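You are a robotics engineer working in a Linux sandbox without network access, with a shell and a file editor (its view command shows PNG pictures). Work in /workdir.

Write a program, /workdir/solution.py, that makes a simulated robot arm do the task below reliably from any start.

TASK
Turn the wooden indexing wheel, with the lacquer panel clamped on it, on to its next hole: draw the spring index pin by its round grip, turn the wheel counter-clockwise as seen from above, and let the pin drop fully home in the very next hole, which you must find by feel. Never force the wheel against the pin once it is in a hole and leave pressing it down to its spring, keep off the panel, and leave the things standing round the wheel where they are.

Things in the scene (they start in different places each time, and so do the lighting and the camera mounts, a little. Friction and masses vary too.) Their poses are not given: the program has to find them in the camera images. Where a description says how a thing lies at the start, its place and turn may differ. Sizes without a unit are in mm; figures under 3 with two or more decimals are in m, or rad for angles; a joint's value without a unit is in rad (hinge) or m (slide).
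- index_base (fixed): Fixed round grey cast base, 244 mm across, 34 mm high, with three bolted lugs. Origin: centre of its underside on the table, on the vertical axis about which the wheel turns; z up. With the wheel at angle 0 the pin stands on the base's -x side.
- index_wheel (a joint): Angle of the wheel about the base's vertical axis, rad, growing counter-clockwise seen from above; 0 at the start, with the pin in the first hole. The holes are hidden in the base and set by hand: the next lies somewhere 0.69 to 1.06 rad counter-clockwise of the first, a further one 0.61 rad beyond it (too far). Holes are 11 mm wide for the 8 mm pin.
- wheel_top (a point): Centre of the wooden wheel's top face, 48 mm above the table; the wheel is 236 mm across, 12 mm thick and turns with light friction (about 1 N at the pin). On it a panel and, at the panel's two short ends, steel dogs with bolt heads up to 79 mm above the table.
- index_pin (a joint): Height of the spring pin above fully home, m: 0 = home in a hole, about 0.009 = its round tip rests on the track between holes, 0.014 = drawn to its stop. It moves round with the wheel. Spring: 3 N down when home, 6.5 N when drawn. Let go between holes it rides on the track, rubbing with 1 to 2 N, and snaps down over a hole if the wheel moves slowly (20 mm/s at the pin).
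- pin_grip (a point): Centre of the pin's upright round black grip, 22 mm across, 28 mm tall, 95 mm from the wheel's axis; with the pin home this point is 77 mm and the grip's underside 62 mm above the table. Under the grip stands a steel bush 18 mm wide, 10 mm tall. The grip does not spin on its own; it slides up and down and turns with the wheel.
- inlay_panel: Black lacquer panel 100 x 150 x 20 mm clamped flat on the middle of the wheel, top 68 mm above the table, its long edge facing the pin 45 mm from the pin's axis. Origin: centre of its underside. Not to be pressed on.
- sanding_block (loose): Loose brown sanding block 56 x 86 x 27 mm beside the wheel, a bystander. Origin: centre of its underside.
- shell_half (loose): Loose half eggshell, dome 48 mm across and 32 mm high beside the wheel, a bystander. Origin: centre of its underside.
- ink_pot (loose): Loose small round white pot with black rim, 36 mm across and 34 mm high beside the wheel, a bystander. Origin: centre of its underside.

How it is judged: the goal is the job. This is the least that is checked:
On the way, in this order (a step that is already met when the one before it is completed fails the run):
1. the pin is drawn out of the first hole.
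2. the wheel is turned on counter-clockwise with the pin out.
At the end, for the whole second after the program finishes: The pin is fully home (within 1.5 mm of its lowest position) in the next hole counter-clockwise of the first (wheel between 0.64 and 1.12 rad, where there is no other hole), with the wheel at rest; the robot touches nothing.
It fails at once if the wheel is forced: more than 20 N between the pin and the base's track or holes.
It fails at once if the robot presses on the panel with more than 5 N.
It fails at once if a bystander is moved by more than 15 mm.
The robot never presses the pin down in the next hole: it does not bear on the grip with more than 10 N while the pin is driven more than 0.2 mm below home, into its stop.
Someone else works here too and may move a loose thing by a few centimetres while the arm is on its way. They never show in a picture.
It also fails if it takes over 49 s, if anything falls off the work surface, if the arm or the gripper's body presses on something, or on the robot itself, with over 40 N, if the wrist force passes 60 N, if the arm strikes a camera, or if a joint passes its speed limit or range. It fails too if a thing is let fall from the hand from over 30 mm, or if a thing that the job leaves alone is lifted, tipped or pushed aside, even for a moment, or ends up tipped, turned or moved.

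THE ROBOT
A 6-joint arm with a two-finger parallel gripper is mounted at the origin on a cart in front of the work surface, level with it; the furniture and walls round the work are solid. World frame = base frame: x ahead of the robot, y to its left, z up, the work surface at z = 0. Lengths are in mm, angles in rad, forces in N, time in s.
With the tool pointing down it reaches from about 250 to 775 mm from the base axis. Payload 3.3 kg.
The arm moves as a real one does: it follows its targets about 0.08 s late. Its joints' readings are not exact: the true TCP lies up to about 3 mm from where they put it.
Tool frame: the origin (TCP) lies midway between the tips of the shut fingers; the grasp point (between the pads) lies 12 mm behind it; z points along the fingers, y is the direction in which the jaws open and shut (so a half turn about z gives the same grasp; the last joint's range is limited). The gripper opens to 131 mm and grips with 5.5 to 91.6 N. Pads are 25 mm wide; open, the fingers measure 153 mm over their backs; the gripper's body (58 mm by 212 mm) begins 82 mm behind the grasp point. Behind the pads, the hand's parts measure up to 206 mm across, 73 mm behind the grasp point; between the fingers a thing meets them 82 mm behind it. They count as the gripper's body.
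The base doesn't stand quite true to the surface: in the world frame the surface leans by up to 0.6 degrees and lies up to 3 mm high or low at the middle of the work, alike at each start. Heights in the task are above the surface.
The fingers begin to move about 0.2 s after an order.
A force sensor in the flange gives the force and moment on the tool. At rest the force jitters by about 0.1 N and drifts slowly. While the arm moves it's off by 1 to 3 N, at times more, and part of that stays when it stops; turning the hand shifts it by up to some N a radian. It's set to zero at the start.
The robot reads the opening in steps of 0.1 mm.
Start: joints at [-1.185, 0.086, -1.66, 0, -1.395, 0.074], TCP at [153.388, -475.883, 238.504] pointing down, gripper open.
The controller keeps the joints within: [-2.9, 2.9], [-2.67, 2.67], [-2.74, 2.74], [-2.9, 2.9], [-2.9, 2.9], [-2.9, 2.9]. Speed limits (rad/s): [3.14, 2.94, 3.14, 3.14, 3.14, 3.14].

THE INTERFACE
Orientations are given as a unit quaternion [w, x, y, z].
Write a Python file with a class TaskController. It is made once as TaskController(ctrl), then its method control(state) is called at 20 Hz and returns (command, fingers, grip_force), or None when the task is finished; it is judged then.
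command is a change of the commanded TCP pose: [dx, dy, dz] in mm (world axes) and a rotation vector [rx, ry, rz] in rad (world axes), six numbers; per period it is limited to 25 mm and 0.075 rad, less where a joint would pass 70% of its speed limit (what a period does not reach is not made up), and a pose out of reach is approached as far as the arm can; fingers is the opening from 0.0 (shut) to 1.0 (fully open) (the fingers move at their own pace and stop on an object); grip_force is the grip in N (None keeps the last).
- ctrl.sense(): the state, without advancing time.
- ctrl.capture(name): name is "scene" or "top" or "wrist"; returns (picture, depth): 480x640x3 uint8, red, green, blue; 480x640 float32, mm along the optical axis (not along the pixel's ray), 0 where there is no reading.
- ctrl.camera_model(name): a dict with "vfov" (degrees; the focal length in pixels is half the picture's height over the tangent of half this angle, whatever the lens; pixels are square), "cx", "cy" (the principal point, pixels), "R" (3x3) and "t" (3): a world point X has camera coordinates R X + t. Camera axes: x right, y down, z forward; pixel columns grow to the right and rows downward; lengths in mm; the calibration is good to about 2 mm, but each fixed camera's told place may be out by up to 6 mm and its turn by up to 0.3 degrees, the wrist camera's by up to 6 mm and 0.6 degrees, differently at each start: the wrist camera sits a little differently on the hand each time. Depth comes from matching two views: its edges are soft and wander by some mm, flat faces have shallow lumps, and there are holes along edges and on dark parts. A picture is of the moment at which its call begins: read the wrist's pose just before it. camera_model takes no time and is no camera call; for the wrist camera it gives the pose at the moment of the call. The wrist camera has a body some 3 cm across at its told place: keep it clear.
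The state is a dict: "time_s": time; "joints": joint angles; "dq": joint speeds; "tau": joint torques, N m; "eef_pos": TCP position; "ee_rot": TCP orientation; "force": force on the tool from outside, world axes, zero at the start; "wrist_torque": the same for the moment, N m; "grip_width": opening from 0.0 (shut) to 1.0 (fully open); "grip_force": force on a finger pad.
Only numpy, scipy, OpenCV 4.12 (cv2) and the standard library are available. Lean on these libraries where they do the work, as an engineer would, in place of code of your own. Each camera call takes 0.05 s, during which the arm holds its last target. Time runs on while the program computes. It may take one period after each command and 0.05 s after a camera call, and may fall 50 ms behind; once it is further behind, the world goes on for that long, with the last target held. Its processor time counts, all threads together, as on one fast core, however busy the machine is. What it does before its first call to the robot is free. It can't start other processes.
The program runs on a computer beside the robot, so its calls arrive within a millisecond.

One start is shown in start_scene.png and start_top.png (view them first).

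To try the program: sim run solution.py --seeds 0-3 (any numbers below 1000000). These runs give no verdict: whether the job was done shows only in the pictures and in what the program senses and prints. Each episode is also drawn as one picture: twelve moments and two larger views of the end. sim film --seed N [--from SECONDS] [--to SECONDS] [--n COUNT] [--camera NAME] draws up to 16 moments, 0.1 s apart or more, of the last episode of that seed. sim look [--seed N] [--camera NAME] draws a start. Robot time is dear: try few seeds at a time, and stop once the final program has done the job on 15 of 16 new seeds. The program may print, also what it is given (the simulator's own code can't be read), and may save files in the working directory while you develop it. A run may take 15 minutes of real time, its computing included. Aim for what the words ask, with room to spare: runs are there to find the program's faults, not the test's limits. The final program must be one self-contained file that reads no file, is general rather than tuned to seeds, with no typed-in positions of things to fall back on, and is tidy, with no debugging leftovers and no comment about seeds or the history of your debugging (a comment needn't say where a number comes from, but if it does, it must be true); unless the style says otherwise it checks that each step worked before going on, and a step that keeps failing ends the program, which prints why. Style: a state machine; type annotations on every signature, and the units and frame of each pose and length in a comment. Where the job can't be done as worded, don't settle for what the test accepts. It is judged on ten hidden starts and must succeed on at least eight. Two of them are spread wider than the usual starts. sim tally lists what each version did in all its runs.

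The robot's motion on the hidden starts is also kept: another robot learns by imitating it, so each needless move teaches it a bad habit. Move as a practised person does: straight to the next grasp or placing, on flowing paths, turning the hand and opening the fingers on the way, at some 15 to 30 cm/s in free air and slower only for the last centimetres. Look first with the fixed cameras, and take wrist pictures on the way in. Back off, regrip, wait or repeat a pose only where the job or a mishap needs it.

View /workdir/start_scene.png

View /workdir/start_top.png

```bash
cd /workdir; ls -la; sim --help; sim run --help; sim look --help; nproc; python3 -V
```

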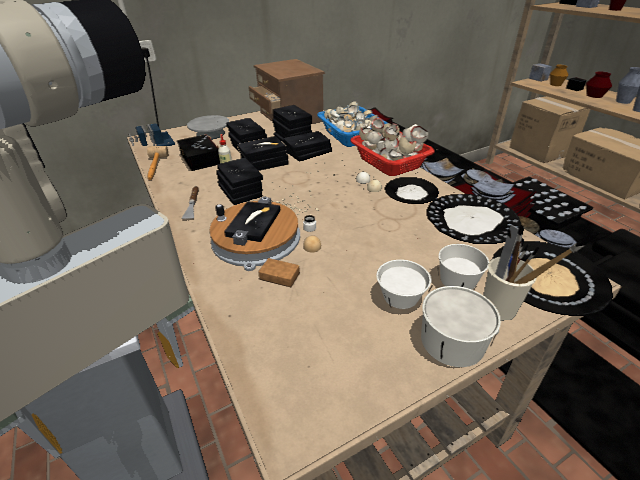

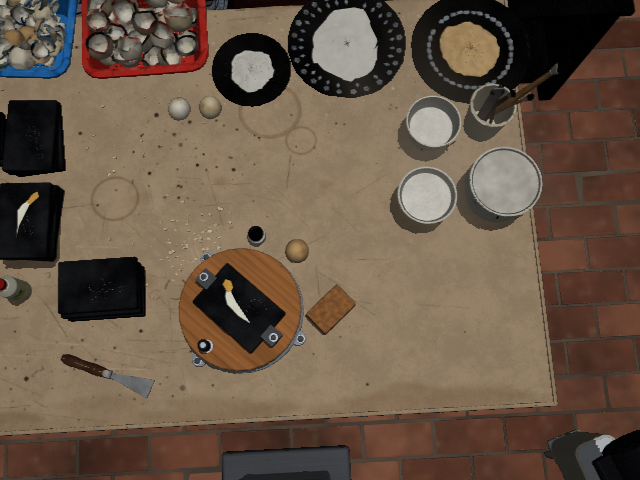

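```text
total 860
drwxr-xr-x  3 agent agent   4096 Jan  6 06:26 .
drwxr-xr-x 23 root  root    4096 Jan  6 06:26 ..
drwxr-xr-x  2 agent agent   4096 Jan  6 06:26 pics
-rw-r--r--  1 agent agent 439798 Jan  1  1970 start_scene.png
-rw-r--r--  1 agent agent 425887 Jan  1  1970 start_top.png
usage: sim [-h] {run,look,film,tally} ...

positional arguments:
  {run,look,film,tally}

options:
  -h, --help            show this help message and exit
usage: sim run [-h] [--seeds SEEDS] [--film] program

positional arguments:
  program

options:
  -h, --help     show this help message and exit
  --seeds SEEDS
  --film
usage: sim look [-h] [--seed SEED] [--camera CAMERA]

options:
  -h, --help       show this help message and exit
  --seed SEED
  --camera CAMERA
4
Python 3.13.15
```

```bash
cd /workdir; mkdir -p data; cat > probe.py <<'E'
import numpy as np, pickle, os, time
class TaskController:
    def __init__(s, ctrl):
        s.c=ctrl
    def control(s, st):
        d={'st':st}
        for n in ['top','scene','wrist']:
            d[n]=(s.c.camera_model(n),)+tuple(s.c.capture(n))
        k=len(os.listdir('data'))
        pickle.dump(d,open(f'data/p{time.time_ns()}.pkl','wb'))
        print(st); print({n:d[n][0] for n in ['top','scene','wrist']})
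        return None
E
sim run probe.py --seeds 0-5; ls data pics
```

```text
seed 0: ran (1.45 s)
  peaks (forces smoothed over 0.04 s; joint_speed as a share of its limit): {'wrist_N': 0.02, 'joint_speed': 0.0}
  printed:
    {'time_s': 0.0, 'joints': array([-1.18501087e+00,  8.64922369e-02, -1.66076588e+00,  1.19153981e-04,
           -1.39519938e+00,  7.39678260e-02]), 'dq': array([ 0.00111909, -0.00077068, -0.00220402, -0.00120601, -0.00294509,
           -0.0006013 ]), 'tau': array([-5.38352012e-02, -2.24588291e+01,  2.30341868e+01, -9.92257252e-01,
           -5.79738739e-03,  2.84580988e-03]), 'eef_pos': array([ 153.33832624, -475.66774447,  238.08628162]), 'ee_rot': array([-2.77888185e-04,  8.08322032e-01, -5.88740437e-01, -3.36460199e-04]), 'force': array([0., 0., 0.]), 'wrist_torque': array([-6.27189659e-05, -8.82475888e-04,  5.33818842e-04]), 'grip_force': 0.0, 'grip_width': 0.9998932764140877}
    {'top': {'vfov': 37.998944977047486, 'cx': 308.31198839374343, 'cy': 234.51374348840392, 'R': array([[ 0.00256816, -0.99999132,  0.00328116],
           [-0.98099742, -0.00315591, -0.19399513],
           [ 0.1940038 , -0.0027206 , -0.98099701]]), 't': array([ -87.73075478,  621.20540109, 1269.51313567])}, 'scene': {'vfov': 62.5189389983234, 'cx': 318.73532710377896, 'cy': 235.57836502853246, 'R': array([[ 0.89316337, -0.44913651, -0.02314292],
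           [-0.27611226, -0.50701006, -0.81651872],
           [ 0.35499468,  0.73567465, -0.57685491]]), 't': array([-578.30764736,  167.91202822,  859.985463  ])}, 'wrist': {'vfov': 54.22942695724428, 'cx': 330.3302505726158, 'cy': 236.7000648263649, 'R': array([[-9.51784366e-01, -3.06767790e-01,  2.07735114e-04],
           [-2.96342527e-01,  9.19613335e-01,  2.57861245e-01],
           [-7.92945602e-02,  2.45366740e-01, -9.66181937e-01]]), 't': array([-19.30371868, 449.16277885, 556.01824985])}}
seed 1: ran (1.45 s)
  peaks (forces smoothed over 0.04 s; joint_speed as a share of its limit): {'wrist_N': 0.02, 'joint_speed': 0.0}
  printed:
    {'time_s': 0.0, 'joints': array([-1.18499591e+00,  8.65059455e-02, -1.66078674e+00,  1.04264487e-04,
           -1.39519515e+00,  7.40073919e-02]), 'dq': array([-0.00077203,  0.00056242, -0.00180068, -0.00018166,  0.0023173 ,
            0.00178486]), 'tau': array([-5.23093071e-02, -2.24680562e+01,  2.30376694e+01, -9.91212276e-01,
            1.97822960e-03,  6.58383323e-03]), 'eef_pos': array([ 153.33771783, -475.66000412,  238.07049559]), 'ee_rot': array([-2.79652404e-04,  8.08315550e-01, -5.88749325e-01, -3.53224010e-04]), 'force': array([0., 0., 0.]), 'wrist_torque': array([0.0102284 , 0.00681854, 0.00385417]), 'grip_force': 0.0, 'grip_width': 0.9998932764140877}
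    {'top': {'vfov': 37.998944977047486, 'cx': 308.31198839374343, 'cy': 234.51374348840392, 'R': array([[-0.0190712 , -0.9998087 ,  0.00434167],
           [-0.9852787 ,  0.01805582, -0.16999962],
           [ 0.1698887 , -0.00751985, -0.98543456]]), 't': array([ -91.97924691,  590.95277047, 1279.48736451])}, 'scene': {'vfov': 62.5189389983234, 'cx': 318.73532710377896, 'cy': 235.57836502853246, 'R': array([[ 0.89177743, -0.45247146,  0.00161192],
           [-0.25926803, -0.51390531, -0.81772943],
           [ 0.3708276 ,  0.72881473, -0.57560054]]), 't': array([-602.08292474,  174.61452889,  831.75909296])}, 'wrist': {'vfov': 54.22942695724428, 'cx': 330.3302505726158, 'cy': 236.7000648263649, 'R': array([[-9.51784366e-01, -3.06767790e-01,  2.07735114e-04],
           [-2.96342527e-01,  9.19613335e-01,  2.57861245e-01],
           [-7.92945602e-02,  2.45366740e-01, -9.66181937e-01]]), 't': array([-19.30205863, 449.16135501, 556.02451153])}}
seed 2: ran (1.45 s)
  peaks (forces smoothed over 0.04 s; joint_speed as a share of its limit): {'wrist_N': 0.02, 'joint_speed': 0.0}
  printed:
    {'time_s': 0.0, 'joints': array([-1.18497578e+00,  8.65064575e-02, -1.66077712e+00,  1.17759065e-04,
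           -1.39521143e+00,  7.40193926e-02]), 'dq': array([-0.00111305, -0.00114499,  0.00227363,  0.00091884,  0.00099221,
           -0.00261214]), 'tau': array([-5.38099232e-02, -2.24742587e+01,  2.30339118e+01, -9.92397527e-01,
           -5.15890493e-03, -5.03744363e-03]), 'eef_pos': array([ 153.35095785, -475.65363693,  238.0740452 ]), 'ee_rot': array([-2.87180483e-04,  8.08317248e-01, -5.88746992e-01, -3.52769438e-04]), 'force': array([0., 0., 0.]), 'wrist_torque': array([-0.00015702,  0.00148596,  0.00112055]), 'grip_force': 0.0, 'grip_width': 0.9998932764140877}
    {'top': {'vfov': 37.998944977047486, 'cx': 308.31198839374343, 'cy': 234.51374348840392, 'R': array([[-0.02894731, -0.99955304, -0.0074687 ],
           [-0.98149588,  0.02983767, -0.18914428],
           [ 0.18928259,  0.00185528, -0.9819209 ]]), 't': array([ -79.96777009,  608.84183969, 1299.46847783])}, 'scene': {'vfov': 62.5189389983234, 'cx': 318.73532710377896, 'cy': 235.57836502853246, 'R': array([[ 0.89679655, -0.44237236,  0.00791491],
           [-0.25270943, -0.52682359, -0.81153857],
           [ 0.36317199,  0.72578482, -0.58424524]]), 't': array([-589.01816432,  148.4200242 ,  861.40366548])}, 'wrist': {'vfov': 54.22942695724428, 'cx': 330.3302505726158, 'cy': 236.7000648263649, 'R': array([[-9.51784366e-01, -3.06767790e-01,  2.07735114e-04],
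           [-2.96342527e-01,  9.19613335e-01,  2.57861245e-01],
           [-7.92945602e-02,  2.45366740e-01, -9.66181937e-01]]), 't': array([-19.30405491, 449.1504015 , 556.03122438])}}
seed 3: ran (1.45 s)
  peaks (forces smoothed over 0.04 s; joint_speed as a share of its limit): {'wrist_N': 0.02, 'joint_speed': 0.0}
  printed:
    {'time_s': 0.0, 'joints': array([-1.18499028e+00,  8.65037661e-02, -1.66079206e+00,  1.16059144e-04,
           -1.39517502e+00,  7.39995101e-02]), 'dq': array([-0.00156342,  0.00144672,  0.00083387,  0.00146322, -0.00120508,
           -0.00196994]), 'tau': array([-5.96992537e-02, -2.24846796e+01,  2.30323265e+01, -9.84503248e-01,
           -1.83844799e-03, -9.77878821e-04]), 'eef_pos': array([ 153.34591123, -475.66197662,  238.06851909]), 'ee_rot': array([-2.80105312e-04,  8.08318921e-01, -5.88744704e-01, -3.42943158e-04]), 'force': array([0., 0., 0.]), 'wrist_torque': array([-0.00805225,  0.0012612 ,  0.00613843]), 'grip_force': 0.0, 'grip_width': 0.9998932764140877}
    {'top': {'vfov': 37.998944977047486, 'cx': 308.31198839374343, 'cy': 234.51374348840392, 'R': array([[-0.01230621, -0.9999158 , -0.00411772],
           [-0.98415609,  0.01284048, -0.17683869],
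           [ 0.17687667,  0.00187626, -0.98423123]]), 't': array([ -90.73988048,  605.09496043, 1299.36939432])}, 'scene': {'vfov': 62.5189389983234, 'cx': 318.73532710377896, 'cy': 235.57836502853246, 'R': array([[ 0.90964376, -0.41457634,  0.02597464],
           [-0.21911442, -0.53201432, -0.81789341],
           [ 0.35289814,  0.73830023, -0.57478316]]), 't': array([-585.11309601,  151.53675164,  858.63938798])}, 'wrist': {'vfov': 54.22942695724428, 'cx': 330.3302505726158, 'cy': 236.7000648263649, 'R': array([[-9.51784366e-01, -3.06767790e-01,  2.07735114e-04],
           [-2.96342527e-01,  9.19613335e-01,  2.57861245e-01],
           [-7.92945602e-02,  2.45366740e-01, -9.66181937e-01]]), 't': array([-19.3040475 , 449.15928385, 556.02117045])}}
seed 4: ran (1.45 s)
  peaks (forces smoothed over 0.04 s; joint_speed as a share of its limit): {'wrist_N': 0.02, 'joint_speed': 0.0}
  printed:
    {'time_s': 0.0, 'joints': array([-1.18499238e+00,  8.65065753e-02, -1.66078134e+00,  1.28053376e-04,
           -1.39519203e+00,  7.39984904e-02]), 'dq': array([-5.47309012e-04,  7.27924914e-04, -2.43261374e-04, -1.28853363e-03,
           -1.92704265e-03,  4.92146399e-05]), 'tau': array([-5.50370661e-02, -2.24797183e+01,  2.30322950e+01, -9.89607112e-01,
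           -1.14517504e-02, -3.81934220e-03]), 'eef_pos': array([ 153.34814907, -475.65933761,  238.07150744]), 'ee_rot': array([-2.87523412e-04,  8.08317983e-01, -5.88745988e-01, -3.43696846e-04]), 'force': array([0., 0., 0.]), 'wrist_torque': array([ 0.00142841, -0.00267159,  0.01250175]), 'grip_force': 0.0, 'grip_width': 0.9998932764140877}
    {'top': {'vfov': 37.998944977047486, 'cx': 308.31198839374343, 'cy': 234.51374348840392, 'R': array([[-0.03247872, -0.9994654 ,  0.00374705],
           [-0.98013029,  0.03111597, -0.195899  ],
           [ 0.19567768, -0.01003515, -0.98061692]]), 't': array([ -87.98003153,  627.1155873 , 1259.55261284])}, 'scene': {'vfov': 62.5189389983234, 'cx': 318.73532710377896, 'cy': 235.57836502853246, 'R': array([[ 0.8942342 , -0.4475516 ,  0.00653863],
           [-0.2658595 , -0.54284159, -0.79664404],
           [ 0.36008876,  0.71064799, -0.60441336]]), 't': array([-596.0138614 ,  158.47754945,  850.42025025])}, 'wrist': {'vfov': 54.22942695724428, 'cx': 330.3302505726158, 'cy': 236.7000648263649, 'R': array([[-9.51784366e-01, -3.06767790e-01,  2.07735114e-04],
           [-2.96342527e-01,  9.19613335e-01,  2.57861245e-01],
           [-7.92945602e-02,  2.45366740e-01, -9.66181937e-01]]), 't': array([-19.30058785, 449.16431279, 556.02542841])}}
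seed 5: ran (1.45 s)
  peaks (forces smoothed over 0.04 s; joint_speed as a share of its limit): {'wrist_N': 0.02, 'joint_speed': 0.0}
  printed:
    {'time_s': 0.0, 'joints': array([-1.18498916e+00,  8.64907142e-02, -1.66078523e+00,  9.32477836e-05,
           -1.39518919e+00,  7.39796949e-02]), 'dq': array([ 0.00049468,  0.0029665 , -0.00079866, -0.00250867,  0.000178  ,
           -0.0006443 ]), 'tau': array([-5.43410532e-02, -2.24926148e+01,  2.30252471e+01, -9.86363921e-01,
           -1.33403154e-02,  3.30713543e-03]), 'eef_pos': array([ 153.33872666, -475.66358411,  238.07933188]), 'ee_rot': array([-2.69062625e-04,  8.08326264e-01, -5.88734625e-01, -3.46437607e-04]), 'force': array([0., 0., 0.]), 'wrist_torque': array([-0.01203157, -0.00423164, -0.00102646]), 'grip_force': 0.0, 'grip_width': 0.9998932764140877}
    {'top': {'vfov': 37.998944977047486, 'cx': 308.31198839374343, 'cy': 234.51374348840392, 'R': array([[-0.01959262, -0.99980726,  0.00125175],
           [-0.9793896 ,  0.01894075, -0.20109019],
           [ 0.20102773, -0.00516584, -0.97957193]]), 't': array([ -89.66057112,  613.59149434, 1291.1084823 ])}, 'scene': {'vfov': 62.5189389983234, 'cx': 318.73532710377896, 'cy': 235.57836502853246, 'R': array([[ 0.88253631, -0.47017204, -0.00824082],
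           [-0.26951195, -0.49137126, -0.82820142],
           [ 0.38534785,  0.73313882, -0.56036996]]), 't': array([-594.86002568,  202.57868322,  817.6751402 ])}, 'wrist': {'vfov': 54.22942695724428, 'cx': 330.3302505726158, 'cy': 236.7000648263649, 'R': array([[-9.51784366e-01, -3.06767790e-01,  2.07735114e-04],
           [-2.96342527e-01,  9.19613335e-01,  2.57861245e-01],
           [-7.92945602e-02,  2.45366740e-01, -9.66181937e-01]]), 't': array([-19.30525883, 449.15109446, 556.02696018])}}
6 run
data:
p1799216806179618981.pkl
p1799216806198388432.pkl
p1799216806269070154.pkl
p1799216806327511534.pkl
p1799216812665961842.pkl
p1799216813094864381.pkl

pics:
```

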